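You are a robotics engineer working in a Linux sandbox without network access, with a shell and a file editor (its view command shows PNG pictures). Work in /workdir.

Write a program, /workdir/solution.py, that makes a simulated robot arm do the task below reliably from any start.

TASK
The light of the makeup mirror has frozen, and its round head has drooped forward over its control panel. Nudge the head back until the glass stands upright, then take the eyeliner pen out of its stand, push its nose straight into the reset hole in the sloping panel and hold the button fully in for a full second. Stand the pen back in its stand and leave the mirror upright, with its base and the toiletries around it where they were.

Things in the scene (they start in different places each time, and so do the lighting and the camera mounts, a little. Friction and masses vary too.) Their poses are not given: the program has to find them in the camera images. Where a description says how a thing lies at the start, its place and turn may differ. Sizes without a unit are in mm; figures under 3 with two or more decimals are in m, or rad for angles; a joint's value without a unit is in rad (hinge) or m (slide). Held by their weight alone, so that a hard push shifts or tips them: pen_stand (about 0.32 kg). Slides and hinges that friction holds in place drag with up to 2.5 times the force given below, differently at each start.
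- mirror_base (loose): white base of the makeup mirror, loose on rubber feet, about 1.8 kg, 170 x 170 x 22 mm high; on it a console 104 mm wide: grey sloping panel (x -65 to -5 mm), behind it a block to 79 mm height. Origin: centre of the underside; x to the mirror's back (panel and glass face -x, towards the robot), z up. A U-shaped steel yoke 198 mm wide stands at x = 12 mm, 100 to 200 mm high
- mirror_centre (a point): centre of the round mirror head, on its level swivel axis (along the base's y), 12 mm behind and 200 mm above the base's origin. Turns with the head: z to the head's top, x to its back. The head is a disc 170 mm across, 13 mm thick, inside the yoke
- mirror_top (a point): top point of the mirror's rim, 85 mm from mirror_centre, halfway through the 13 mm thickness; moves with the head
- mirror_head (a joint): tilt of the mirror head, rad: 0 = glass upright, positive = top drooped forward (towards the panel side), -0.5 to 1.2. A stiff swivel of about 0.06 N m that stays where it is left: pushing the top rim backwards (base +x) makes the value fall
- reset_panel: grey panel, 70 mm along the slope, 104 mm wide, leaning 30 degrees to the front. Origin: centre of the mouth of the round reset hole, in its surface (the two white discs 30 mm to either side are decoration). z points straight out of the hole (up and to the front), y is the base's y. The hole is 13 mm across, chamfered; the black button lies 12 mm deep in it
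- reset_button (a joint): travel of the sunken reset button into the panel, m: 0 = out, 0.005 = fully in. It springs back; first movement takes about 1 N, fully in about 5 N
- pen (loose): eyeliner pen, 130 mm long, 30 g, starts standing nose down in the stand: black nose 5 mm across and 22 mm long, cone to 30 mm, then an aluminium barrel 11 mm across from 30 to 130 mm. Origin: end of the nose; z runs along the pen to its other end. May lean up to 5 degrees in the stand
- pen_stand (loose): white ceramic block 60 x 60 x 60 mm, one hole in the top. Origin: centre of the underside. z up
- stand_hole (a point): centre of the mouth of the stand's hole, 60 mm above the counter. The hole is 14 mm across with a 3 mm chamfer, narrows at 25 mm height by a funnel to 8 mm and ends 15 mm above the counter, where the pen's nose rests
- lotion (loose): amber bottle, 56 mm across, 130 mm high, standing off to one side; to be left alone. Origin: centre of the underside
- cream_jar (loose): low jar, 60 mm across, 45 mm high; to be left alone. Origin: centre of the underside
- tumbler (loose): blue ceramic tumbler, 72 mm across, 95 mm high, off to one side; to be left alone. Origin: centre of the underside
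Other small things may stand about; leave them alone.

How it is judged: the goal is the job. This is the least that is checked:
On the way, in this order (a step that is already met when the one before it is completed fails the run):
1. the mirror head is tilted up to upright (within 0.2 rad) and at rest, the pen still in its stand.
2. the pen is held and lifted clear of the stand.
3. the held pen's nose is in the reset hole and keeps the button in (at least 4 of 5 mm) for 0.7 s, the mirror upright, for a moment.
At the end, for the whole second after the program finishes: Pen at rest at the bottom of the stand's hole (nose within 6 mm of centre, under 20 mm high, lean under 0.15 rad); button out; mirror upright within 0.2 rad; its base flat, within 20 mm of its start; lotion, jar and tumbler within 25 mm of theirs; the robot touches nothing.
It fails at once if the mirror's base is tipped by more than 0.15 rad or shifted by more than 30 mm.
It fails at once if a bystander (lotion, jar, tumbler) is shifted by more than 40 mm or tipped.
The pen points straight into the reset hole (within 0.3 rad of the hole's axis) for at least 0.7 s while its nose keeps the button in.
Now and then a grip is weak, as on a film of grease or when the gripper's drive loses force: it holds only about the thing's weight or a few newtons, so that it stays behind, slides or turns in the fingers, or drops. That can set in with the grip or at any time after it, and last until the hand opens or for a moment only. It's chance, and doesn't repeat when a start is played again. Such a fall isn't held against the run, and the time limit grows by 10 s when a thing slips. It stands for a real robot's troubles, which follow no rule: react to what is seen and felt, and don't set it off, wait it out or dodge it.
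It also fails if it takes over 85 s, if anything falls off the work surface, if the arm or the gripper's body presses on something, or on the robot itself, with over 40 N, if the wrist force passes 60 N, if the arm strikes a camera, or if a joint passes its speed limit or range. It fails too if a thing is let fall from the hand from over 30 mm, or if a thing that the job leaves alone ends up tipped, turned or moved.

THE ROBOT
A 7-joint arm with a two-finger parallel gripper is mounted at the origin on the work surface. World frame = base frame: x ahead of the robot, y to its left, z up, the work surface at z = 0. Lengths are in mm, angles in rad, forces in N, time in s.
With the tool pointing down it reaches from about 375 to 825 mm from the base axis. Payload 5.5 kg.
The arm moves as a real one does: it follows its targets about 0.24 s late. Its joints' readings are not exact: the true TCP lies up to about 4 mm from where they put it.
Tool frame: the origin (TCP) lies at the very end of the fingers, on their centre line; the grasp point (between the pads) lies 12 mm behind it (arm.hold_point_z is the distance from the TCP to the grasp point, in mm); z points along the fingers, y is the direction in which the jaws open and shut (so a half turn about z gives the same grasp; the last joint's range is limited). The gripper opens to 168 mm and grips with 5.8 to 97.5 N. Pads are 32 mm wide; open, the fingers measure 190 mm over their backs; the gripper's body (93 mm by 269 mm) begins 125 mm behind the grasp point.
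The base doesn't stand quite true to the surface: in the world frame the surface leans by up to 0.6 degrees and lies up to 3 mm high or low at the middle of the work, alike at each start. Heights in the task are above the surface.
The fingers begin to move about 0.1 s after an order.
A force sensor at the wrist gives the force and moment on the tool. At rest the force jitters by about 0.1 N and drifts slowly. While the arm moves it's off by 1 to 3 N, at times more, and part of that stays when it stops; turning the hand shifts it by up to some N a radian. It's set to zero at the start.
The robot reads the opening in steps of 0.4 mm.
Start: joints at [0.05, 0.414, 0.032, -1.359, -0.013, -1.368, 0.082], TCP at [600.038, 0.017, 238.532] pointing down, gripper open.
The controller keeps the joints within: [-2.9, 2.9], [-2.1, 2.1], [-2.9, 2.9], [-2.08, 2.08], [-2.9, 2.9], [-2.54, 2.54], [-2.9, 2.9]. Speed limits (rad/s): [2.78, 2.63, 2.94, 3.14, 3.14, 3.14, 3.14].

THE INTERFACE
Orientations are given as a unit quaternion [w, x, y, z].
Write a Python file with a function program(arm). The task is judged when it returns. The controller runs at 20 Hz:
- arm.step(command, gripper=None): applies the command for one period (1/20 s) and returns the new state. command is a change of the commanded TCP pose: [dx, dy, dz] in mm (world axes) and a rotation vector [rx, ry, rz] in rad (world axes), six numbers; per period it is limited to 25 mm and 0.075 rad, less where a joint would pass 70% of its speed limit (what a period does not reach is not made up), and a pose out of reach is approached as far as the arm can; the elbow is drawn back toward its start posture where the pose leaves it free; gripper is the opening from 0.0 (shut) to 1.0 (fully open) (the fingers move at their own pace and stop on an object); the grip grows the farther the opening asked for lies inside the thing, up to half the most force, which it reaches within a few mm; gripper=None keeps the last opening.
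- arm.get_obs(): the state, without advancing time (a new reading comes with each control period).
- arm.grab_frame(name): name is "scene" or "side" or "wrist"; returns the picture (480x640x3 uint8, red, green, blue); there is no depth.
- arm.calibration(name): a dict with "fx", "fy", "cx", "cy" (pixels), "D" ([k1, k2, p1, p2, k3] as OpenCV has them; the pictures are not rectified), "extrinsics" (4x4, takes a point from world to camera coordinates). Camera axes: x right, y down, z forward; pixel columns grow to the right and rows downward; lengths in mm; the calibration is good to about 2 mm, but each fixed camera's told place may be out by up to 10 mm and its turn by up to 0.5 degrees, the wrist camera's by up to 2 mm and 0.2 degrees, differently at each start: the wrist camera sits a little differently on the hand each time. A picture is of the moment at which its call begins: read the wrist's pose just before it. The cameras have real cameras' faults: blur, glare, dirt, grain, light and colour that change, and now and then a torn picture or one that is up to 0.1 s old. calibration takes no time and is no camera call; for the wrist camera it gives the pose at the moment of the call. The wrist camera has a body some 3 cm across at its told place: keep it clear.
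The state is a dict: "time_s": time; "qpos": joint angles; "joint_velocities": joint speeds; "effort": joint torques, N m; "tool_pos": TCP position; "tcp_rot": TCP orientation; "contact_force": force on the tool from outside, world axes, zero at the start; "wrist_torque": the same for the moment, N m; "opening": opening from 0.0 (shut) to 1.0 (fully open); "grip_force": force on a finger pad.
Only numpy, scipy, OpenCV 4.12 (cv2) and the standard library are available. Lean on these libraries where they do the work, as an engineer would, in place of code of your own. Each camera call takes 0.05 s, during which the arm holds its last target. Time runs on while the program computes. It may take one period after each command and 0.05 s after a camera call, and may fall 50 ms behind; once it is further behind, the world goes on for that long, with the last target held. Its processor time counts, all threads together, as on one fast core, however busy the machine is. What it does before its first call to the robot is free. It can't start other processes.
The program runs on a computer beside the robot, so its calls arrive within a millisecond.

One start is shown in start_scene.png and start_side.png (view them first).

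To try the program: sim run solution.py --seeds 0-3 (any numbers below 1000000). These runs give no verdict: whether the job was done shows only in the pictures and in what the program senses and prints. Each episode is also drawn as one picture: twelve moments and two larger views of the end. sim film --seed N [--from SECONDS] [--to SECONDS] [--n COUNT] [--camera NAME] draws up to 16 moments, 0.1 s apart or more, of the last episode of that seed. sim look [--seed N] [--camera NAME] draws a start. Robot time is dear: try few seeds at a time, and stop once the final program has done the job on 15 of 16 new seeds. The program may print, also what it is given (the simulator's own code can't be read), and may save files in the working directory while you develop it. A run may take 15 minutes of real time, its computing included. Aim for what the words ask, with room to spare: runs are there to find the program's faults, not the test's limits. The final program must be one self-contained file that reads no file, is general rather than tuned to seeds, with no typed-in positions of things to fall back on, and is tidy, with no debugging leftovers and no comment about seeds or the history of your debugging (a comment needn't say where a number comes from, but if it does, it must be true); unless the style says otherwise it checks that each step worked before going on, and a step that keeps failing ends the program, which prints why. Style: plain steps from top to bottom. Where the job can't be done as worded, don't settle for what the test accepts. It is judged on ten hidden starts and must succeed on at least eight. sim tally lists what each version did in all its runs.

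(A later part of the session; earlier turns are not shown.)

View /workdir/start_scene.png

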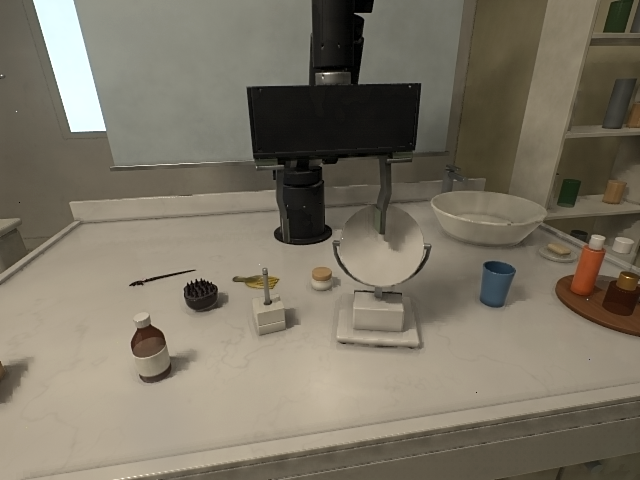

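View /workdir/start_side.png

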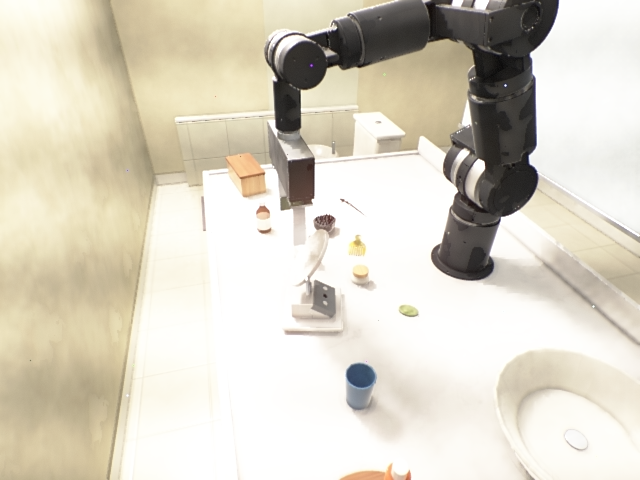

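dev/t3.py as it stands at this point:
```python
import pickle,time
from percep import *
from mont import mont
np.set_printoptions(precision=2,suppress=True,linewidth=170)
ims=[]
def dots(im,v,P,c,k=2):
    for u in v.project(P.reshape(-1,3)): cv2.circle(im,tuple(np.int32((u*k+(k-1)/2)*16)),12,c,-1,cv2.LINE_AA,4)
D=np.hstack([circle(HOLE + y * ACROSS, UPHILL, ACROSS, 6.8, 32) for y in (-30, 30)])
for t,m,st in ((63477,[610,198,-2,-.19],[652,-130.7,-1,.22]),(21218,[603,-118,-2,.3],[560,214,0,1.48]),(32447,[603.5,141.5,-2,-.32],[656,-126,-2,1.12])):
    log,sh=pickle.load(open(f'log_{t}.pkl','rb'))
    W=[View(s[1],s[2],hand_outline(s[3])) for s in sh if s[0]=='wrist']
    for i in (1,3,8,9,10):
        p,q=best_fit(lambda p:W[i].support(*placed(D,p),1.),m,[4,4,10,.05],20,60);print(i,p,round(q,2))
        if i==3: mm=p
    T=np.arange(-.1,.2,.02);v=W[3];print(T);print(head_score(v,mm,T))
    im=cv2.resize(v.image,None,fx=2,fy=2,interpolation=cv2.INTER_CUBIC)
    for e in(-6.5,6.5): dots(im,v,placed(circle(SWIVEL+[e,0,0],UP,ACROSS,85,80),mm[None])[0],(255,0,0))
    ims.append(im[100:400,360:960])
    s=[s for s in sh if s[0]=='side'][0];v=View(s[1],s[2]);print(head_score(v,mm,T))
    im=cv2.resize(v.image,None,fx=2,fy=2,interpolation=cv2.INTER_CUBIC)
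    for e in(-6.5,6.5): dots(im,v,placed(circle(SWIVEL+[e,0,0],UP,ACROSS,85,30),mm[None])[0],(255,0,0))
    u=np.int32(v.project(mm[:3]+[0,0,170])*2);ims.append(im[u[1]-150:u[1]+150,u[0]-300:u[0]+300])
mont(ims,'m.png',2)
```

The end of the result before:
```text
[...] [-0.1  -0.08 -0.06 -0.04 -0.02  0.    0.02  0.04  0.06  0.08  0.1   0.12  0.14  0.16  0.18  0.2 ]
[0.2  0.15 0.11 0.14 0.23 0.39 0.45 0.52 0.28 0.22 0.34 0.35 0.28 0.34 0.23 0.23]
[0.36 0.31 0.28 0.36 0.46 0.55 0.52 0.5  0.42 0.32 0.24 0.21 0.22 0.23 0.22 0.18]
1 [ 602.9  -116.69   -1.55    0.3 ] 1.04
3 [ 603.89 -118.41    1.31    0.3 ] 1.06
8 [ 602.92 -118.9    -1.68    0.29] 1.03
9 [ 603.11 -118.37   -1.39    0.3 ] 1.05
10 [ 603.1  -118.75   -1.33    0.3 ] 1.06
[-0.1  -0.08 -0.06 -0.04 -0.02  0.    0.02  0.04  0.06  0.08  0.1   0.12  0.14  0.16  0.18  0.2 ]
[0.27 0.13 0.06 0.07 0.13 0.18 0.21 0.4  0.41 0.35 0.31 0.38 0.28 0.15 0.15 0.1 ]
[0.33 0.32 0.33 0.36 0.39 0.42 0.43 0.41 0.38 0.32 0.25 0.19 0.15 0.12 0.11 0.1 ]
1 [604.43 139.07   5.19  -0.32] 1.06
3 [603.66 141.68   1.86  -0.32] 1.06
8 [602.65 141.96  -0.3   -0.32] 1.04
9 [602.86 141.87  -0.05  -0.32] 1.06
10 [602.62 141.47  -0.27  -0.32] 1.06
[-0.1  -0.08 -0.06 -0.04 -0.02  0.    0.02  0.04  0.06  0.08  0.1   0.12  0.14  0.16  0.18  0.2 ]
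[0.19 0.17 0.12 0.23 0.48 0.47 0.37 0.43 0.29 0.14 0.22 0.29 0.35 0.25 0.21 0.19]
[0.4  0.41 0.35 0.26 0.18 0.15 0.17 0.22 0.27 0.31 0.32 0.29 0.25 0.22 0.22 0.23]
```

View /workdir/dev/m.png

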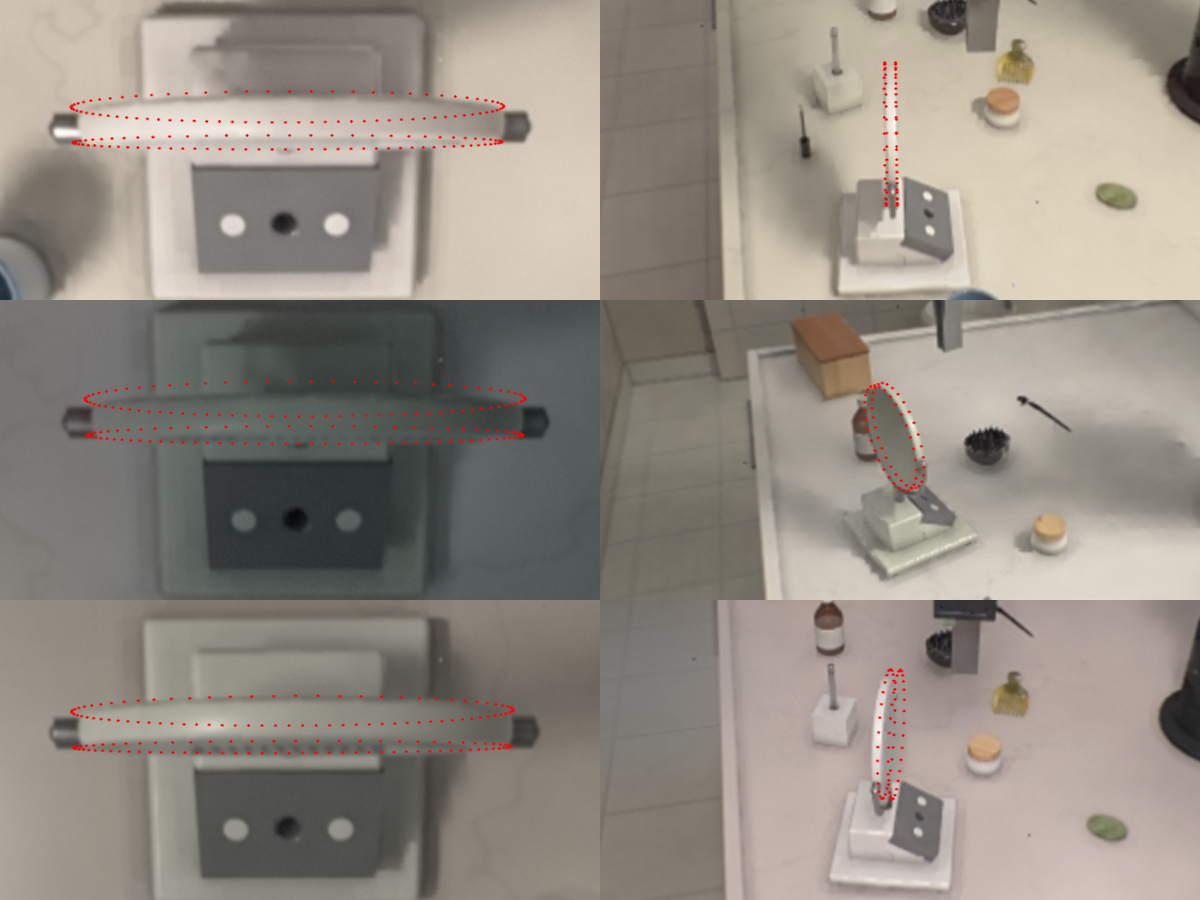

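```bash
cd /workdir; cat > solution.py <<'E'
"""Set a drooped makeup mirror upright and press its reset button with the eyeliner pen.

Things are found by matching their outlines to the edges in the camera pictures.
Lengths are in mm, angles in rad, forces in N.
  A thing's pose is (x, y, z, yaw).
  A hand pose is (x, y, z, yaw, pitch): at pitch 0 the fingers point down, and a positive
  pitch swings them towards the heading given by yaw.
  A grip is (x, y, z, angle): the pen's nose in the tool frame, and the angle by which the
  pen points away from the tool's z towards its x.
  A loose pen is (x, y, z, yaw, pitch): its nose, and where it points, as for the hand.
The steps of the job are in do_job, at the end.
"""
from dataclasses import dataclass

import cv2
import numpy as np
from scipy.ndimage import gaussian_filter1d, uniform_filter1d
from scipy.optimize import differential_evolution
from scipy.spatial.transform import Rotation

cv2.setNumThreads(1)

AHEAD, ACROSS, UP = np.eye(3)

# The mirror, in the frame of its base
SLOPE = np.radians(30)
HOLE = np.array([-35.0, 0.0, 61.5])
UPHILL = np.array([np.cos(SLOPE), 0.0, np.sin(SLOPE)])
OUTWARD = np.array([-np.sin(SLOPE), 0.0, np.cos(SLOPE)])
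SWIVEL = np.array([12.0, 0.0, 200.0])
HEAD_RADIUS, HEAD_HALF_THICKNESS = 85.0, 6.5
PRESSED_DEPTH = 17.0
MIRROR_BOXES = [((0, 0, 11), (85, 85, 11)), ((0, 0, 50), (65, 52, 30)), ((12, 0, 185), (12, 108, 105))]

# The stand: heights of its mouth and of the bottom of its hole
MOUTH, SEAT = 60.0, 15.0

# The robot
PERIOD = 0.05
FULL_OPENING = 168.0
FINGER_HALF_WIDTH = 16.0
PAD_CENTRE = np.array([0.0, 0.0, -11.5])
SHOULDER = np.array([0.0, 0.0, 335.0])
WRIST = np.array([0.0, 0.0, -444.0])
WRIST_REACH = (465.0, 865.0)

# The elbow cannot fold enough to tilt the hand by the panel's full slope, so the pen is held at an angle.
PEN_ANGLE = np.radians(24)
SLANT_ANGLE = np.radians(45)
ABOVE_ALL = 340.0
TRIES = 3


class Failed(Exception):
    """A step cannot be completed."""


class PenLost(Exception):
    """The pen is no longer between the fingers."""


@dataclass
class Scene:
    """What has been learnt about the things on the counter."""
    mirror: np.ndarray
    tilt: float
    stand: np.ndarray
    first_views: list
    pressed: bool = False

    @property
    def side(self):
        """+1 if the stand is to the left of the mirror, -1 if to the right."""
        return np.sign(self.stand[1] - self.mirror[1])


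# ---------------------------------------------------------------- geometry

def unit(v):
    return v / np.linalg.norm(v, axis=-1, keepdims=True)


def orientation(poses):
    yaw, pitch = poses[..., 3], poses[..., 4]
    return Rotation.from_euler("ZYX", np.stack([yaw, -pitch, np.full_like(yaw, np.pi)], -1))


def pointing(yaw, pitch):
    return np.stack([np.cos(yaw) * np.sin(pitch), np.sin(yaw) * np.sin(pitch), -np.cos(pitch)], -1)


def turned(vectors, yaws):
    """Vectors (M, 3) or (N, M, 3) turned about the vertical by each of N yaws."""
    c, s = np.cos(yaws)[:, None], np.sin(yaws)[:, None]
    x, y, z = np.moveaxis(vectors, -1, 0)
    return np.stack(np.broadcast_arrays(c * x - s * y, s * x + c * y, z), -1)


def on(thing, point):
    """World position of a point given in a thing's frame."""
    return thing[:3] + Rotation.from_euler("z", thing[3]).apply(point)


def raised(pose, height):
    return pose + [0, 0, height, 0, 0]


def grid(*axes):
    return np.stack(np.meshgrid(*axes, indexing="ij"), -1).reshape(-1, len(axes)).astype(float)


def pen_grip(angle, length, through=PAD_CENTRE):
    """The grip in which the pen passes through a point of the pads, `length` from its nose."""
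    return np.r_[through + length * np.array([np.sin(angle), 0, np.cos(angle)]), angle]


def hand_pose(grip, pen):
    """The hand pose(s) that put a gripped pen at the pose(s) `pen`."""
    pose = np.array(pen, float)
    pose[..., 4] -= grip[3]
    pose[..., :3] -= orientation(pose).apply(grip[:3])
    return pose


WORKING_GRIP = pen_grip(PEN_ANGLE, 85)


# ---------------------------------------------------------------- pictures

class View:
    """One undistorted picture, with its edge directions and the hand's place at that moment."""

    def __init__(self, image, calibration, obs):
        c = calibration
        intrinsics = np.array([[c["fx"], 0, c["cx"]], [0, c["fy"], c["cy"]], [0, 0, 1]])
        extrinsics = np.array(c["extrinsics"])[:3]
        self.matrix = intrinsics @ extrinsics
        self.eye = -extrinsics[:, :3].T @ extrinsics[:, 3]
        self.tcp = np.array(obs["tool_pos"])
        self.tool = Rotation.from_quat(obs["tcp_rot"], scalar_first=True)
        self.gap = obs["opening"] * FULL_OPENING / 2

        colour = np.log(cv2.undistort(image, intrinsics, np.array(c["D"])).astype(np.float32) + 8)
        self.grey = cv2.transform(colour, np.full((1, 3), 1 / 3))
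        colour = cv2.GaussianBlur(colour, (0, 0), 0.9)
        gx, gy = cv2.Sobel(colour, -1, 1, 0, scale=1 / 8), cv2.Sobel(colour, -1, 0, 1, scale=1 / 8)
        xx, yy, xy = (cv2.transform(m, np.ones((1, 3))) for m in (gx * gx, gy * gy, gx * gy))
        self.energy = xx + yy
        # Dividing by the surrounding contrast lets a faint white-on-white edge count like a strong one.
        noise = 3 * np.median(self.energy[::4, ::4]) + 2e-5
        contrast = 0.5 * self.energy + cv2.GaussianBlur(self.energy, (0, 0), 2.5) + noise
        self.edges = cv2.merge([(xx - yy) / contrast, 2 * xy / contrast])
        self.dark = np.clip(-self.spots(0.8, 4) / 0.3, 0, 1)
        self.free = np.ones_like(self.grey)

    def spots(self, inner, outer):
        return cv2.GaussianBlur(self.grey, (0, 0), inner) - cv2.GaussianBlur(self.grey, (0, 0), outer)

    def shift(self, offset):
        """Correct the calibration of a camera that sees things `offset` away from where they are."""
        self.matrix[:, 3] += self.matrix[:, :3] @ offset
        self.eye = self.eye - offset

    def hide_hand(self):
        profile = ((-1, 3), (14, 3), (14, -20), (26, -45), (26, -125), (-1, -125))
        parts = [[(x, s * (self.gap + y), z) for x in (-18, 18) for y, z in profile] for s in (-1, 1)]
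        parts.append(grid((-46, 30), (-135, 135), (-135, -180)))
        for corners in parts:
            outline = cv2.convexHull(np.int32(self.project(self.tcp + self.tool.apply(corners))))
            cv2.fillConvexPoly(self.free, outline, 0)
        self.edges *= self.free[..., None]
        self.dark *= self.free
        return self

    def project(self, points):
        h = points @ self.matrix[:, :3].T + self.matrix[:, 3]
        return (h[..., :2] / h[..., 2:]).astype(np.float32)

    def sample(self, picture, points):
        return cv2.remap(picture, self.project(points), None, cv2.INTER_LINEAR)

    def support(self, points, tangents, seen=True):
        """For each of N outlines of M points, how well edges run along it (0 to about 1)."""
        pixels = self.project(points)
        dx, dy = np.moveaxis(self.project(points + tangents) - pixels, -1, 0)
        edges = cv2.remap(self.edges, pixels, None, cv2.INTER_LINEAR)
        along = (edges[..., 0] * (dy * dy - dx * dx) - edges[..., 1] * 2 * dx * dy) / (dx * dx + dy * dy + 1e-9)
        return np.average(np.maximum(along, 0), axis=1, weights=np.broadcast_to(seen, along.shape))

    def across(self, point):
        """Two directions square to the line of sight to a point."""
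        first = unit(np.cross(point - self.eye, UP))
        return np.array([first, unit(np.cross(point - self.eye, first))])


# ---------------------------------------------------------------- outlines of the things

def line(a, b, count):
    return np.stack([np.linspace(a, b, 2 * count + 1)[1::2], np.tile(unit(b - a), (count, 1))])


def circle(centre, u, v, radius, count):
    t = np.linspace(0, 2 * np.pi, count, endpoint=False)[:, None]
    return np.stack([centre + radius * (np.cos(t) * u + np.sin(t) * v), np.cos(t) * v - np.sin(t) * u])


def placed(outline, poses):
    return turned(outline[0], poses[:, 3]) + poses[:, None, :3], turned(outline[1], poses[:, 3])


def stand_outline(count):
    """The block's slightly rounded edges and its hole, and the normals of the two faces at each point."""
    parts, faces = [circle(MOUTH * UP, AHEAD, ACROSS, 8, 2 * count)], [(UP, UP)] * (2 * count)
    top = 59.5 * UP
    for out in (AHEAD, ACROSS, -AHEAD, -ACROSS):
        side = np.cross(UP, out)
        a, b = 29.5 * (out - side), 29.5 * (out + side)
        parts += [line(a + top, b + top, count), line(a, b, count // 2), line(b, b + top, count // 2)]
        faces += [(out, UP)] * count + [(out, out)] * (count // 2) + [(out, side)] * (count // 2)
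    return np.hstack(parts), np.swapaxes(faces, 0, 1)


PANEL_CORNERS = [HOLE + 35 * a * UPHILL + 52 * b * ACROSS for a, b in ((1, 1), (1, -1), (-1, -1), (-1, 1))]
PANEL_EDGE = np.hstack([line(PANEL_CORNERS[i - 1], PANEL_CORNERS[i], 10) for i in range(4)])
PANEL_DISCS = np.hstack([circle(HOLE + y * ACROSS, UPHILL, ACROSS, 7.1, 24) for y in (-30, 30)])
STAND_ROUGH, STAND_FINE = stand_outline(4), stand_outline(12)


def panel_score(view, poses):
    return view.support(*placed(np.hstack([PANEL_EDGE, PANEL_DISCS]), poses))


def head_score(view, mirror, tilts):
    t = np.linspace(0, 2 * np.pi, 60, endpoint=False)[:, None]
    s, c = np.sin(tilts)[:, None, None], np.cos(tilts)[:, None, None]
    top, back = c * UP - s * AHEAD, s * UP + c * AHEAD
    radial, tangents = np.cos(t) * top + np.sin(t) * ACROSS, np.cos(t) * ACROSS - np.sin(t) * top
    rim = SWIVEL + HEAD_RADIUS * radial
    frame = Rotation.from_euler("z", mirror[3]).as_matrix()
    sight = (view.eye - mirror[:3]) @ frame - rim
    points = np.hstack([rim + face * HEAD_HALF_THICKNESS * back for face in (-1, 1)])
    seen = np.hstack([((sight * radial).sum(-1) > 0) | (face * (sight * back).sum(-1) > HEAD_HALF_THICKNESS)
                      for face in (-1, 1)])
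    return view.support(points @ frame.T + mirror[:3], np.hstack([tangents, tangents]) @ frame.T, seen)


def stand_score(view, poses, outline=STAND_FINE):
    edges, faces = outline
    eye = turned((view.eye - poses[:, :3])[:, None], -poses[:, 3])[:, 0]
    first, second = (eye @ normals.T > (edges[0] * normals).sum(1) for normals in faces)
    return view.support(*placed(edges, poses), first | second)


def flank_score(view, noses, axes, start, end):
    """Support for the pen's two flanks between two distances from its nose; axes point from the nose to the top."""
    stations = np.linspace(start, end, 12)[:, None]
    spine = noses[:, None] + stations * axes[:, None]
    flank = np.interp(stations, [22, 30], [2.5, 5.5]) * unit(np.cross(axes, noses - view.eye))[:, None]
    return view.support(np.hstack([spine + flank, spine - flank]), axes[:, None])


def pen_score(view, noses, axes, length):
    """Support for the black nose, its rounded tip, and the barrel up to `length`."""
    sight = unit(noses - view.eye)
    side = unit(np.cross(axes, sight))[:, None]
    along = np.cross(sight[:, None], side)
    t = np.linspace(-0.8, 0.8, 5)[:, None]
    tip = view.support((noses + 2.5 * axes)[:, None] + 2.5 * (np.sin(t) * side - np.cos(t) * along),
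                       np.cos(t) * side + np.sin(t) * along)
    black = view.sample(view.dark, noses[:, None] + np.linspace(2, 21, 8)[:, None] * axes[:, None]).mean(1)
    return (0.15 * tip + 0.25 * black + 0.25 * flank_score(view, noses, axes, 3, 20)
            + 0.35 * flank_score(view, noses, axes, 33, length))


def held_pen_score(view, grips):
    directions = np.c_[np.sin(grips[:, 3]), np.zeros(len(grips)), np.cos(grips[:, 3])]
    return pen_score(view, view.tcp + view.tool.apply(grips[:, :3]), -view.tool.apply(directions), 58)


def loose_pen_score(view, pens):
    return pen_score(view, pens[:, :3], -pointing(pens[:, 3], pens[:, 4]), 127)


# ---------------------------------------------------------------- finding things

def best_fit(score, centre, reach):
    """The parameters within `reach` of `centre` that score highest, and their score."""
    centre, reach = np.array(centre, float), np.array(reach, float)
    loose = reach > 0

    def full(steps):
        trials = np.tile(centre, (len(steps), 1))
        trials[:, loose] += steps * reach[loose]
        return trials

    fit = differential_evolution(lambda steps: -score(full(steps.T)), [(-1, 1)] * loose.sum(),
                                 x0=np.zeros(loose.sum()), popsize=20, maxiter=30, tol=0.003, recombination=0.9,
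                                 vectorized=True, updating="deferred", polish=False, rng=0)
    return full(fit.x[None])[0], -fit.fun


def in_all(views, score):
    return lambda trials: np.mean([score(view, trials) for view in views], 0)


def scan(score, trials):
    return np.concatenate([score(part) for part in np.array_split(trials, len(trials) // 2000 + 1)])


def peaks(score, trials, count):
    """The best few trials that lie apart from each other."""
    scores, found = scan(score, trials), []
    for _ in range(count):
        found.append(trials[np.argmax(scores)])
        scores[np.linalg.norm(trials[:, :2] - found[-1][:2], axis=1) < 15] = -np.inf
    return found


def best_of(fits):
    return max(fits, key=lambda fit: fit[1])


def counter_grid(step, *more):
    """Trial poses all over the part of the counter that the arm can work on."""
    return grid(np.arange(380, 820, step), np.arange(-380, 380, step), *more)


def find_mirror(view):
    """Look for the panel's row of white disc, black hole, white disc."""
    spots = view.spots(2, 5) * view.free
    marks = np.array([HOLE + 30 * ACROSS, HOLE - 30 * ACROSS, HOLE])

    def row_score(poses):
        return (view.sample(spots, turned(marks, poses[:, 3]) + poses[:, None, :3]) * [1, 1, -0.5]).min(1)

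    candidates = peaks(row_score, counter_grid(4, [0], np.arange(-0.8, 0.81, 0.1)), 2)
    return best_of(best_fit(in_all([view], panel_score), pose, [6, 6, 0, 0.15]) for pose in candidates)


def refit_mirror(view, mirror):
    """The whole panel gives place and turn; the spacing of its two sharp discs gives the distance."""
    pose, score = best_fit(in_all([view], panel_score), mirror, [9, 9, 4, 0.06])
    pose, _ = best_fit(lambda poses: view.support(*placed(PANEL_DISCS, poses)), pose, [2, 2, 5, 0])
    return pose, score


def find_tilt(views, mirror):
    tilts = np.arange(-0.5, 1.2, 0.01)
    scores = gaussian_filter1d(np.mean([head_score(view, mirror, tilts) for view in views], 0), 2)
    return tilts[np.argmax(scores)], scores.max()


def find_stand(views, mirror):
    """Try the block's outline wherever there is a dark spot that could be its hole."""
    places = counter_grid(4, [mirror[2]])
    places = places[np.linalg.norm(places[:, :2] - mirror[:2], axis=1) > 140]
    mouths = places[:, None] + MOUTH * UP
    darkness = -np.mean([view.sample(view.spots(3, 8) * view.free, mouths)[:, 0] for view in views], 0)
    places = places[darkness > np.percentile(darkness, 88)]
    yaws = np.arange(12) * np.pi / 24
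    trials = np.c_[np.repeat(places, len(yaws), 0), np.tile(yaws, len(places))]
    candidates = peaks(in_all(views, lambda view, poses: stand_score(view, poses, STAND_ROUGH)), trials, 4)
    return best_of(best_fit(in_all(views, stand_score), pose, [6, 6, 5, 0.15]) for pose in candidates)


def refit_stand(view, stand):
    score = in_all([view], stand_score)
    near = np.arange(-16, 17, 1.5)
    start = peaks(score, stand + grid(near, near, [0], [-0.1, 0, 0.1]), 1)[0]
    return best_fit(score, start, [2, 2, 0, 0.1])


def align_to_stand(view, stand):
    """Remove a fixed camera's calibration error near the stand."""
    directions = view.across(stand[:3])

    def score(offsets):
        return stand_score(view, stand + np.c_[offsets @ directions, np.zeros(len(offsets))])

    near = np.arange(-24, 25, 1.5)
    view.shift(best_fit(score, peaks(score, grid(near, near), 1)[0], [2, 2])[0] @ directions)


def find_standing_pen(views, stand):
    """Support for a barrel rising from the stand's hole."""
    def score(view, leans):
        axes = unit(np.c_[leans, np.ones(len(leans))])
        return flank_score(view, stand[:3] + 30 * UP - 15 * axes, axes, 58, 127)

    return np.mean([best_fit(in_all([view], score), [0, 0], [0.1, 0.1])[1] for view in views])


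def find_grip(views):
    """Search all the ways in which the pen can lie between the flat pads."""
    angle, aside, length, y = grid(np.arange(-0.6, 1.7, 0.06), np.arange(-24, 25, 2), np.arange(45, 145, 3), [-2, 0, 2]).T
    s, c = np.sin(angle), np.cos(angle)
    trials = PAD_CENTRE @ np.eye(3, 4) + np.c_[length * s + aside * c, y, length * c - aside * s, angle]
    on_black = scan(in_all(views, lambda view, grips: view.sample(
        view.dark, (view.tcp + view.tool.apply(grips[:, :3] + 5 * unit(PAD_CENTRE - grips[:, :3])))[:, None])[:, 0]), trials)
    score = in_all(views, held_pen_score)
    candidates = peaks(score, trials[np.argsort(-on_black)[:5000]], 2)
    return best_of(best_fit(score, grip, [4, 3, 4, 0.1]) for grip in candidates)


def find_fallen_pen(views, first_views):
    """Look for a black nose and a barrel that were not there at the start."""
    candidates = []
    for now, before in zip(views, first_views):
        places = counter_grid(2.5, [6])
        new = scan(lambda p: (now.sample(now.dark, p[:, None]) - before.sample(before.dark, p[:, None]))[:, 0], places)
        places = places[np.argsort(-new)[:250]]
        yaws = np.arange(-np.pi, np.pi, 0.05)
        pens = np.c_[np.repeat(places, len(yaws), 0), np.tile(yaws, len(places)), np.full(len(places) * len(yaws), np.pi / 2)]
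        pens[:, :3] += 4 * pointing(pens[:, 3], pens[:, 4])
        for pen in peaks(lambda p: loose_pen_score(now, p) - loose_pen_score(before, p), pens, 2):
            candidates.append(fit_heights(views, now, pen))
    return best_of((pen, score - 0.5 * in_all(first_views, loose_pen_score)(pen[None])[0]) for pen, score in candidates)


def fit_heights(views, view, pen):
    """Slide the pen's two ends along their lines of sight in `view` until the other views agree."""
    nose = pen[:3]
    top = nose - 130 * pointing(pen[3], pen[4])

    def at_heights(end, heights):
        return end + ((heights - end[2]) / (view.eye[2] - end[2]))[:, None] * (view.eye - end)

    heights = grid(np.arange(2, 70, 3), np.arange(2, 130, 3))
    noses = at_heights(nose, heights[:, 0])
    d = unit(noses - at_heights(top, heights[:, 1]))
    trials = np.c_[noses, np.arctan2(d[:, 1], d[:, 0]), np.arccos(-d[:, 2])]
    # Where only one view shows the pen, the lowest pose is the likeliest.
    def score(pens):
        return in_all(views, loose_pen_score)(pens) - 0.0005 * (np.abs(pens[:, 2] - 5) + 130 * np.abs(np.cos(pens[:, 4])))

    return best_fit(score, peaks(score, trials, 1)[0], [5, 5, 4, 0.06, 0.08])


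# ---------------------------------------------------------------- the hand

class Hand:
    """Moves the hand through poses and keeps watch on the force and on the pen."""

    def __init__(self, arm):
        self.arm = arm
        self.obs = arm.get_obs()
        self.pose = np.r_[self.position, 0.0, 0.0]
        self.sent = self.position, self.rotation
        self.holding = False

    @property
    def position(self):
        return np.array(self.obs["tool_pos"])

    @property
    def rotation(self):
        return Rotation.from_quat(self.obs["tcp_rot"], scalar_first=True)

    @property
    def force(self):
        return np.array(self.obs["contact_force"])

    @property
    def opening(self):
        return self.obs["opening"] * FULL_OPENING

    def nose(self, grip):
        return self.position + self.rotation.apply(grip[:3])

    def step(self, pose, opening=None):
        position, rotation = self.sent
        shift, turn = pose[:3] - position, (orientation(pose) * rotation.inv()).as_rotvec()
        share = 1 / max(1, np.linalg.norm(shift) / 24, np.linalg.norm(turn) / 0.074)
        self.obs = self.arm.step(share * np.r_[shift, turn], None if opening is None else opening / FULL_OPENING)
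        self.sent = position + share * shift, Rotation.from_rotvec(share * turn) * rotation
        self.pose = pose
        if self.holding and self.opening < 5:
            self.holding = False
            raise PenLost

    def wait(self, seconds, opening=None):
        for _ in range(round(seconds / PERIOD)):
            self.step(self.pose, opening)

    def feel(self, *waypoints, speed, limit, opening=None):
        """Follow waypoints; stop and return False as soon as the force changes by `limit`."""
        poses = np.array([self.pose, *waypoints])
        legs = np.diff(poses, axis=0)
        times = np.maximum(np.linalg.norm(legs[:, :3], axis=1) / speed, np.linalg.norm(legs[:, 3:], axis=1) / 1.25)
        times = np.r_[0, np.cumsum(times)]
        ticks = np.arange(-3, times[-1] / PERIOD + 4) * PERIOD
        path = uniform_filter1d([np.interp(ticks, times, p) for p in poses.T], 7, mode="nearest").T
        rest = self.force
        for pose in [*path[1:], *[poses[-1]] * 3]:
            self.step(pose, opening)
            if np.linalg.norm(self.force - rest) > limit:
                self.step(np.r_[self.position, pose[3:]])
                return False
        return True

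    def move(self, *waypoints, speed=320, opening=None):
        if not self.feel(*waypoints, speed=speed, limit=20, opening=opening):
            raise Failed("the hand ran into something")

    def move_over(self, goal, opening=None):
        """Go to a pose by way of a height that clears everything on the counter."""
        start, end = self.pose.copy(), goal.copy()
        start[2] = end[2] = ABOVE_ALL
        start[4] = end[4] = 0
        self.move(raised(self.pose, max(0, min(80, ABOVE_ALL - self.pose[2]))), start, end, goal, opening=opening)

    def settle(self):
        """Come to rest at the pose, making up whatever part of the commands the controller dropped."""
        for _ in range(TRIES):
            self.wait(0.3)
            off = np.linalg.norm(self.position - self.pose[:3])
            if off < 5 and (self.rotation * orientation(self.pose).inv()).magnitude() < 0.03:
                return
            self.wait(0.3)
            self.sent = self.position, self.rotation
            self.wait(0.4)
        raise Failed("the arm cannot reach a pose that the job needs")

    def grasp(self):
        self.wait(0.55, opening=0)
        if not 7 < self.opening < 14:
            raise PenLost
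        self.holding = True

    def release(self, opening):
        self.holding = False
        self.wait(0.4, opening)

    def picture(self, camera):
        calibration, obs = self.arm.calibration(camera), self.arm.get_obs()
        return View(self.arm.grab_frame(camera), calibration, obs)

    def look(self):
        self.settle()
        return self.picture("wrist").hide_hand()


# ---------------------------------------------------------------- room for the hand

FINGER_POINTS = np.vstack([grid((-16, 16), (-26, 26), (0, -20)), grid((-16, 16), (-40, 40), (-50, -85, -120))])
BODY_POINTS = np.vstack([grid((-46, 0, 46), np.linspace(-135, 135, 12), (-137, -165, -195, -240)),
                         grid((67, 97), (-20, 10), (-225, -255)), grid((-50, 50), (-50, 50), (-300, -380, -460))])


def clutter(scene, points):
    """How many of each row of points may lie in a low thing: none of the first views shows bare counter there."""
    bare = 0
    for view in scene.first_views:
        plain = cv2.erode(np.float32(view.energy < 0.004) * view.free, np.ones((13, 13)))
        bare = np.maximum(bare, view.sample(plain, points))
    return ((1 - bare) * (points[..., 2] < 145)).sum(1)


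def intrusion(scene, points):
    """How far, in sum, each row of points comes inside a margin around the mirror and the stand."""
    total = 0
    for thing, boxes in ((scene.mirror, MIRROR_BOXES), (scene.stand, [((0, 0, 30), (30, 30, 30))])):
        local = (points - thing[:3]) @ Rotation.from_euler("z", thing[3]).as_matrix()
        for centre, half in boxes:
            total = total + np.maximum(0, 12 - (np.abs(local - centre) - half).max(-1)).sum(1)
    return total


def awkwardness(scene, poses):
    """A cost for each hand pose: 0 with room all round, huge when out of reach."""
    frames = orientation(poses).as_matrix().swapaxes(1, 2)
    fingers, body = (poses[:, None, :3] + points @ frames for points in (FINGER_POINTS, BODY_POINTS))
    wrist = poses[:, :3] + WRIST @ frames - SHOULDER
    reach = np.linalg.norm(wrist, axis=1)
    twist = np.abs(poses[:, 3] - np.arctan2(wrist[:, 1], wrist[:, 0]))
    unreachable = (reach < WRIST_REACH[0]) | (reach > WRIST_REACH[1]) | (twist > 2.45)
    return 1e4 * unreachable + 0.1 * intrusion(scene, fingers) + intrusion(scene, body) + clutter(scene, body)


def upright_pen(scene, height, yaw):
    return np.r_[scene.stand[:3] + height * UP, yaw, 0]


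def stand_yaw(scene, grip):
    """The hand's heading at the stand: leaning away from the mirror, or as near to that as there is room."""
    swings = np.arange(-1.5, 1.6, 0.15)
    yaws = scene.side * np.pi / 2 + swings
    costs = [awkwardness(scene, hand_pose(grip, [upright_pen(scene, height, yaw) for yaw in yaws])) for height in (SEAT, 110)]
    return yaws[np.argmin(sum(costs) + 2 * np.abs(swings))]


# ---------------------------------------------------------------- steps at the mirror

def survey(hand):
    """Picture the counter from above, fingers open, and from the robot's side, fingers shut."""
    hand.move(np.r_[hand.pose[:2], 370, hand.pose[3], 0], [600, 0, 370, 0, 0], opening=FULL_OPENING)
    from_above = hand.look()
    hand.move([430, 0, 390, 0, 0.44], opening=0)
    return [from_above, hand.look()]


def find_things(hand):
    for _ in range(TRIES):
        views = survey(hand)
        mirror, mirror_match = find_mirror(views[1])
        tilt, tilt_match = find_tilt(views, mirror)
        stand, stand_match = find_stand(views, mirror)
        print(f"mirror match {mirror_match:.2f}, tilt {tilt:.2f} (match {tilt_match:.2f}), stand match {stand_match:.2f}")
        if mirror_match > 0.4 and tilt_match > 0.2 and stand_match > 0.3:
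            return Scene(mirror, tilt, stand, views)
    raise Failed("the mirror and the pen stand were not both found")


def nudge_head(hand, scene):
    """Lead the top of the rim along its arc to upright with the side of the shut fingers."""
    way = np.sign(scene.tilt)

    def beside_rim(tilt, gap=0.0):
        top, back = np.cos(tilt) * UP - np.sin(tilt) * AHEAD, np.sin(tilt) * UP + np.cos(tilt) * AHEAD
        rim = SWIVEL + HEAD_RADIUS * top - way * HEAD_HALF_THICKNESS * back
        return np.r_[on(scene.mirror, rim - way * (FINGER_HALF_WIDTH + gap) * AHEAD - 14 * UP), scene.mirror[3], 0]

    start = beside_rim(scene.tilt, 20)
    hand.move(np.r_[start[:2], 330, start[3:]], start, opening=0)
    arc = [beside_rim(tilt) for tilt in np.linspace(scene.tilt, -0.02 * way, 8)]
    if not hand.feel(*arc, speed=40, limit=9):
        print("the head resisted the nudge")
    clear = beside_rim(0, 30)
    hand.move(clear, np.r_[clear[:2], 315, clear[3:]], speed=200)


def check_head(hand, scene):
    """Measure the mirror afresh from the front; True if the glass stands upright."""
    hand.move(np.r_[on(scene.mirror, [-90, 0, 315]), scene.mirror[3], 0.3])
    view = hand.look()
    mirror, match = refit_mirror(view, scene.mirror)
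    if match > 0.4:
        scene.mirror = mirror
    scene.tilt, tilt_match = find_tilt([view], scene.mirror)
    print(f"head tilt {scene.tilt:.2f} (match {tilt_match:.2f}, panel {match:.2f})")
    return abs(scene.tilt) < 0.11 and tilt_match > 0.15


def beside_mirror(scene, height):
    """A waypoint in front of the mirror, on the stand's side, where the hand can turn freely."""
    return np.r_[on(scene.mirror, [-95, 165 * scene.side, height]), (scene.mirror[3] + scene.side * np.pi / 2) / 2, -0.2]


def on_hole_axis(scene, grip, depth):
    """The hand pose with the nose `depth` inside the reset hole."""
    pitch = np.clip(SLOPE - grip[3], 0, 0.14) + grip[3]
    return hand_pose(grip, np.r_[on(scene.mirror, HOLE - depth * OUTWARD), scene.mirror[3], pitch])


def push_and_hold(hand, scene, grip):
    """Push in until the button's end stop is felt, and stay there. Returns "held", "blocked" or "slipped"."""
    mouth = on(scene.mirror, HOLE)
    inward = mouth - on(scene.mirror, HOLE + OUTWARD)
    rest, held = hand.force, 0.0
    for _ in range(round(9 / PERIOD)):
        depth, push = (hand.nose(grip) - mouth) @ inward, (rest - hand.force) @ inward
        if depth < PRESSED_DEPTH - 8 and np.linalg.norm(hand.force - rest) > 5:
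            return "blocked"
        if depth > PRESSED_DEPTH + 6:
            return "slipped"
        held = held + PERIOD if push > 6.5 else 0.0
        if held > 1.4:
            print(f"button held in for {held:.1f} s at {push:.1f} N, {depth:.1f} mm deep")
            return "held"
        speed = 12 if depth < 6 and push < 2 else np.interp(push, [2, 5, 8, 10, 14], [5, 2, 0, 0, -1])
        hand.step(hand.pose + np.r_[speed * PERIOD * inward, 0, 0])
    return "slipped"


def press_button(hand, scene, grip):
    """Carry the pen to the panel and press; True if it worked, False if the pen needs a fresh grip."""
    hover = on_hole_axis(scene, grip, -55)
    hand.move(np.r_[hand.pose[:2], 215, hand.pose[3:]], beside_mirror(scene, 215), raised(hover, 20), hover)
    outcome = "blocked"
    for _ in range(TRIES):
        view = hand.look()
        directions = view.tool.inv().apply(view.across(hand.nose(grip))) @ np.eye(3, 4)
        offset, pen_match = best_fit(lambda offsets: held_pen_score(view, grip + offsets @ directions), [0, 0], [6, 6])
        mirror, panel_match = refit_mirror(view, scene.mirror)
        print(f"at the panel: match {panel_match:.2f}, pen match {pen_match:.2f}, moved {np.linalg.norm(offset):.1f} mm")
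        if pen_match < 0.4 or np.linalg.norm(offset) > 2.5:
            outcome = "slipped"
            break
        if panel_match < 0.4:
            continue
        scene.mirror, grip = mirror, grip + offset @ directions
        hand.move(on_hole_axis(scene, grip, -25), speed=120)
        if hand.feel(on_hole_axis(scene, grip, -5), speed=40, limit=6):
            hand.wait(0.25)
            outcome = push_and_hold(hand, scene, grip)
        scene.pressed = outcome == "held"
        hand.feel(on_hole_axis(scene, grip, -8), speed=50, limit=30)
        hand.move(on_hole_axis(scene, grip, -55), speed=150)
        if outcome != "blocked":
            break
    if outcome != "held":
        print(f"the press did not work: the pen {outcome}" if outcome == "slipped" else "the nose did not enter the hole")
    over_stand = hand_pose(grip, upright_pen(scene, 115, stand_yaw(scene, grip)))
    hand.move(raised(hand.pose, 25), beside_mirror(scene, 215), raised(over_stand, 25), over_stand)


# ---------------------------------------------------------------- steps at the stand

def look_at_stand(hand, scene):
    """Measure the stand afresh and return a wrist and a scene view that agree on it."""
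    for _ in range(TRIES):
        wrist = hand.look()
        stand, match = refit_stand(wrist, np.r_[scene.stand[:2], scene.mirror[2], scene.stand[3]])
        if match > 0.3:
            scene.stand = stand
            fixed = hand.picture("scene")
            align_to_stand(fixed, stand)
            return [wrist, fixed.hide_hand()]
    raise Failed("the pen stand is not where it was")


def above_stand(scene):
    """The pose from which the empty hand looks at the standing pen."""
    return hand_pose(WORKING_GRIP, upright_pen(scene, 95, stand_yaw(scene, WORKING_GRIP)))


def pen_is_standing(hand, scene):
    match = find_standing_pen(look_at_stand(hand, scene), scene.stand)
    print(f"pen in the stand: match {match:.2f}")
    return match > 0.4


def measure_grip(hand, scene):
    """How the pen lies in the fingers, or None if its nose is not to be seen."""
    for _ in range(2):
        grip, match = find_grip(look_at_stand(hand, scene))
        print(f"grip {grip.round(2)}, match {match:.2f}")
        if match > 0.5:
            return grip
    return None


def take_pen(hand, scene):
    """Lift the pen out of the stand; returns the measured grip, or None if the nose did not come out."""
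    seated = hand_pose(WORKING_GRIP, upright_pen(scene, SEAT, hand.pose[3]))
    hand.move(raised(seated, 65), seated, speed=120, opening=45)
    hand.wait(0.15)
    hand.grasp()
    hand.move(raised(seated, 80), speed=120)
    return measure_grip(hand, scene)


def fit_for_pressing(grip):
    return abs(grip[3] - PEN_ANGLE) < 0.14 and np.linalg.norm(grip[:3] - WORKING_GRIP[:3]) < 14


def let_go(hand, scene):
    hand.release(45)
    hand.move(raised(hand.pose, 70), above_stand(scene), speed=200)


def stand_pen(hand, scene):
    """Lower the pen, however it now lies in the fingers, into the stand and let go."""
    for _ in range(TRIES + 1):
        grip = measure_grip(hand, scene)
        if grip is None:
            hand.move(raised(hand.pose, 20))
            continue
        yaw = stand_yaw(scene, grip)
        ready = hand_pose(grip, upright_pen(scene, 95, yaw))
        if np.abs(ready[3:] - hand.pose[3:]).max() > 0.2:
            hand.move(raised(ready, 20), ready)
            continue
        hand.move(hand_pose(grip, upright_pen(scene, MOUTH + 20, yaw)),
                  hand_pose(grip, upright_pen(scene, MOUTH + 8, yaw)), speed=100)
        hand.wait(0.15)
        hand.feel(hand_pose(grip, upright_pen(scene, SEAT + 2, yaw)), speed=25, limit=5)
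        hand.wait(0.2)
        height = hand.nose(grip)[2] - scene.stand[2]
        print(f"nose lowered to {height:.0f} mm")
        if height < SEAT + 20:
            return let_go(hand, scene)
        hand.move(raised(hand.pose, 95 - height), speed=120)
    raise Failed("the pen could not be put into the stand")


# ---------------------------------------------------------------- picking up a fallen pen

def pinch_poses(pens, angle):
    """The grip on a fallen pen's middle with the lowest corner of the pads, and the hand poses for it."""
    lowest = FINGER_HALF_WIDTH * abs(np.cos(angle)) - PAD_CENTRE[2] * abs(np.sin(angle))
    down = np.sign(angle) * np.array([-np.cos(angle), 0, np.sin(angle)])
    grip = pen_grip(angle, 76, PAD_CENTRE + (lowest - 7) * down)
    pens = np.array(pens, float)
    if angle < 0:
        pens[..., 3] += np.pi
        pens[..., 4] *= -1
    bearing = np.arctan2(pens[..., 1], pens[..., 0])
    pens[..., 3] = bearing + (pens[..., 3] - bearing + np.pi) % (2 * np.pi) - np.pi
    return grip, hand_pose(grip, pens)


def pinch(hand, pen, angle, views, travel):
    """Take a closer look at a fallen pen, feel for the surface under it, and grip it."""
    _, pose = pinch_poses(pen, angle)
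    travel(raised(pose, 55), opening=32)
    near = hand.look()
    pen, match = best_fit(in_all([near, near, *views], loose_pen_score), pen, [7, 7, 4, 0.12, 0.05])
    print(f"fallen pen {pen.round(2)}, match {match:.2f}")
    grip, pose = pinch_poses(pen, angle)
    hand.move(raised(pose, 35), raised(pose, 12), speed=100)
    hand.wait(0.2)
    if not hand.feel(raised(pose, -4), speed=12, limit=3):
        hand.step(raised(hand.pose, 0.5))
    hand.wait(0.1)
    grip[:3] = hand.rotation.inv().apply(pen[:3] - hand.position)
    hand.grasp()
    return grip


def best_lying_place(scene, pen, angle):
    """Where on the bare counter to lay the pen so that the slanted hand can take it."""
    places = grid(np.arange(460, 740, 30), np.arange(-270, 280, 30), [scene.stand[2] + 5.5],
                  np.arange(-np.pi, np.pi, np.pi / 8), [np.pi / 2])
    footprint = turned(grid(np.arange(-145, 20, 20), (-25, 0, 25), [0]), places[:, 3]) + places[:, None, :3]
    costs = clutter(scene, footprint) + intrusion(scene, footprint) + np.linalg.norm(places[:, :2] - pen[:2], axis=1) / 150
    places, costs = places[np.argsort(costs)[:600]], np.sort(costs)[:600]
    for a in (angle, SLANT_ANGLE):
        costs = costs + awkwardness(scene, pinch_poses(places, a)[1])
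    return places[np.argmin(costs)]


def fetch_pen(hand, scene):
    """Pick a fallen pen up with the hand slanted, so that it can be turned upright, and bring it over the stand."""
    views = survey(hand)
    pen, match = find_fallen_pen(views, scene.first_views)
    print(f"fallen pen at {pen.round(2)}, match {match:.2f}")
    if match < 0.2:
        raise Failed("the fallen pen was not found")
    travel = hand.move_over
    if awkwardness(scene, pinch_poses([pen], SLANT_ANGLE)[1])[0] > 3:
        angles = np.radians([sign * a for sign in (1, -1) for a in range(45, 136, 15)])
        costs = [awkwardness(scene, pinch_poses([pen], a)[1])[0] + 2 * abs(np.cos(a)) + 0.5 * (a < 0) for a in angles]
        if min(costs) > 30:
            raise Failed("the pen fell where the hand cannot get at it")
        angle = angles[np.argmin(costs)]
        grip = pinch(hand, pen, angle, views, travel)
        pen = best_lying_place(scene, pen, angle)
        down = pinch_poses(pen, angle)[1]
        hand.move_over(raised(down, 40))
        hand.move(raised(down, 12), speed=100)
        hand.wait(0.2)
        hand.feel(raised(down, -12), speed=12, limit=3)
        hand.release(32)
        hand.move(raised(hand.pose, 60))
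        views, travel = [], hand.move if angle > 0 else hand.move_over
    grip = pinch(hand, pen, SLANT_ANGLE, views, travel)
    hand.move_over(hand_pose(grip, upright_pen(scene, 105, stand_yaw(scene, grip))))


# ---------------------------------------------------------------- the job

def do_job(hand):
    # 1. Find the mirror and the pen stand.
    scene = find_things(hand)

    # 2. Nudge the head upright.
    for _ in range(TRIES):
        nudge_head(hand, scene)
        if check_head(hand, scene):
            break
    else:
        raise Failed("the mirror's head does not stand upright")

    # 3. Take the pen, press the button and stand the pen back; after a slip, carry on from where the pen is.
    hand.move(beside_mirror(scene, 280), raised(above_stand(scene), 30), above_stand(scene), opening=45)
    for _ in range(2 * TRIES):
        try:
            if not pen_is_standing(hand, scene):
                fetch_pen(hand, scene)
            elif scene.pressed:
                return
            else:
                grip = take_pen(hand, scene)
                if grip is None:
                    hand.feel(raised(hand.pose, -80), speed=25, limit=5)
                    let_go(hand, scene)
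                    continue
                if fit_for_pressing(grip):
                    press_button(hand, scene, grip)
            stand_pen(hand, scene)
        except PenLost:
            print("the pen is not in the fingers")
            hand.release(45)
            hand.move_over(above_stand(scene))
    raise Failed("the pen kept slipping" if scene.pressed else "the button could not be pressed")


def program(arm):
    try:
        do_job(Hand(arm))
        print("done: mirror upright, button pressed, pen back in its stand")
    except Failed as reason:
        print(f"stopped: {reason}")
E
cd dev; cat > t4.py <<'E'
import sys;sys.path.insert(0,'..')
import pickle,time
from solution import *
np.set_printoptions(precision=2,suppress=True,linewidth=170)
print(WORKING_GRIP)
for t,m,st in ((63477,[610,198,-2,-.19],[652,-130.7,-1.7,.22]),(21218,[603,-118,-2,.3],[560,214,-1.7,1.48]),(32447,[603.5,141.5,-2,-.32],[656,-126,-1.7,1.12])):
    log,sh=pickle.load(open(f'log_{t}.pkl','rb'))
    W=[View(*s[1:]).hide_hand() for s in sh if s[0]=='wrist'];S=[View(*s[1:]) for s in sh if s[0]=='scene']
    for i in (3,8,10): print('mirror',refit_mirror(W[i],np.array(m)))
    for w,s in ((W[4],S[1]),(W[7],S[2])):
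        t0=time.process_time()
        p,q=refit_stand(w,np.array(st));e=s.eye.copy();align_to_stand(s,p);s.hide_hand();print('stand',p,round(q,2),s.eye-e,stand_score(s,p[None]),'standing',find_standing_pen([w],p),find_standing_pen([s],p),time.process_time()-t0)
        g,q=find_grip([w,s]);print('   grip',g,round(q,2),[held_pen_score(v,g[None]) for v in (w,s)],time.process_time()-t0)
    for v in W[8],W[10],W[11]:
        d=v.tool.inv().apply(v.across(v.tcp+v.tool.apply(g[:3])))@np.eye(3,4);print('   chk',best_fit(lambda o:held_pen_score(v,g+o@d),[0,0],[6,6]))
E
OMP_NUM_THREADS=1 python3 t4.py
```

```text
[34.57  0.   66.15  0.42]
mirror (array([610.75, 198.77,  -0.03,  -0.19]), np.float64(0.911865770816803))
mirror (array([609.76, 198.28,  -0.28,  -0.19]), np.float64(0.965891420841217))
mirror (array([609.93, 197.84,  -0.17,  -0.19]), np.float64(0.970815122127533))
stand [ 654.2  -131.53   -1.7     0.24] 0.55 [ 6.47  3.63 -6.57] [0.47] standing 0.831336498260498 0.813011646270752 0.06435711999999993
   grip [ 51.63   3.18 105.3    0.37] 0.47 [array([0.38], dtype=float32), array([0.57], dtype=float32)] 0.21165667999999993
stand [ 654.35 -131.24   -1.7     0.23] 0.68 [ 6.49  3.99 -6.58] [0.58] standing 0.39092501997947693 0.3685115873813629 0.06498444999999997
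   grip [34.23 -1.03 61.03  0.39] 0.86 [array([0.88], dtype=float32), array([0.84], dtype=float32)] 0.19441312999999993
   chk (array([ 0.04, -0.14]), np.float64(0.6818884611129761))
   chk (array([-0.21,  0.44]), np.float64(0.84371417760849))
   chk (array([-0.09,  1.6 ]), np.float64(0.7517762184143066))
mirror (array([ 603.9 , -118.64,   -1.39,    0.29]), np.float64(0.9111169576644897))
mirror (array([ 603.04, -118.81,   -3.01,    0.3 ]), np.float64(0.9156787991523743))
mirror (array([ 603.29, -118.7 ,   -2.8 ,    0.3 ]), np.float64(0.9350466132164001))
stand [557.15 212.19  -1.7    1.47] 0.6 [-1.23  3.54  4.28] [0.61] standing 0.9955049157142639 1.0782275199890137 0.051704450000000124
   grip [35.06 -4.99 74.6   0.43] 0.56 [array([0.37], dtype=float32), array([0.75], dtype=float32)] 0.180064
stand [555.08 213.47  -1.7    1.45] 0.68 [-1.25  3.49  4.29] [0.66] standing 0.42816171050071716 0.582591712474823 0.05651319999999993
   grip [35.94 -2.66 63.92  0.42] 0.96 [array([0.97], dtype=float32), array([0.96], dtype=float32)] 0.16905771999999986
   chk (array([-0.16,  0.12]), np.float64(0.6718698143959045))
   chk (array([-0.27,  0.49]), np.float64(0.8844554424285889))
   chk (array([-0.04,  0.56]), np.float64(0.9299440383911133))
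mirror (array([603.38, 141.66,  -0.04,  -0.32]), np.float64(0.8990709185600281))
mirror (array([602.8 , 141.93,  -1.48,  -0.32]), np.float64(0.8884974122047424))
mirror (array([602.68, 141.49,  -1.69,  -0.32]), np.float64(0.9043223857879639))
stand [ 659.13 -125.46   -1.7     1.12] 0.59 [-0.1  -3.06  0.19] [0.62] standing 0.970841646194458 0.9728102684020996 0.05542159999999985
   grip [ 49.71   3.31 107.31   0.36] 0.51 [array([0.34], dtype=float32), array([0.69], dtype=float32)] 0.20580774999999996
stand [ 659.27 -125.     -1.7     1.11] 0.72 [-0.14 -3.1   0.23] [0.68] standing 0.39462634921073914 0.3360714912414551 0.05583696999999965
   grip [34.7  -0.7  58.49  0.38] 0.85 [array([0.89], dtype=float32), array([0.81], dtype=float32)] 0.18722938999999972
   chk (array([-0.08, -0.34]), np.float64(0.7744802236557007))
   chk (array([0.03, 0.03]), np.float64(0.8681336045265198))
   chk (array([0.03, 1.34]), np.float64(0.7213304042816162))
```

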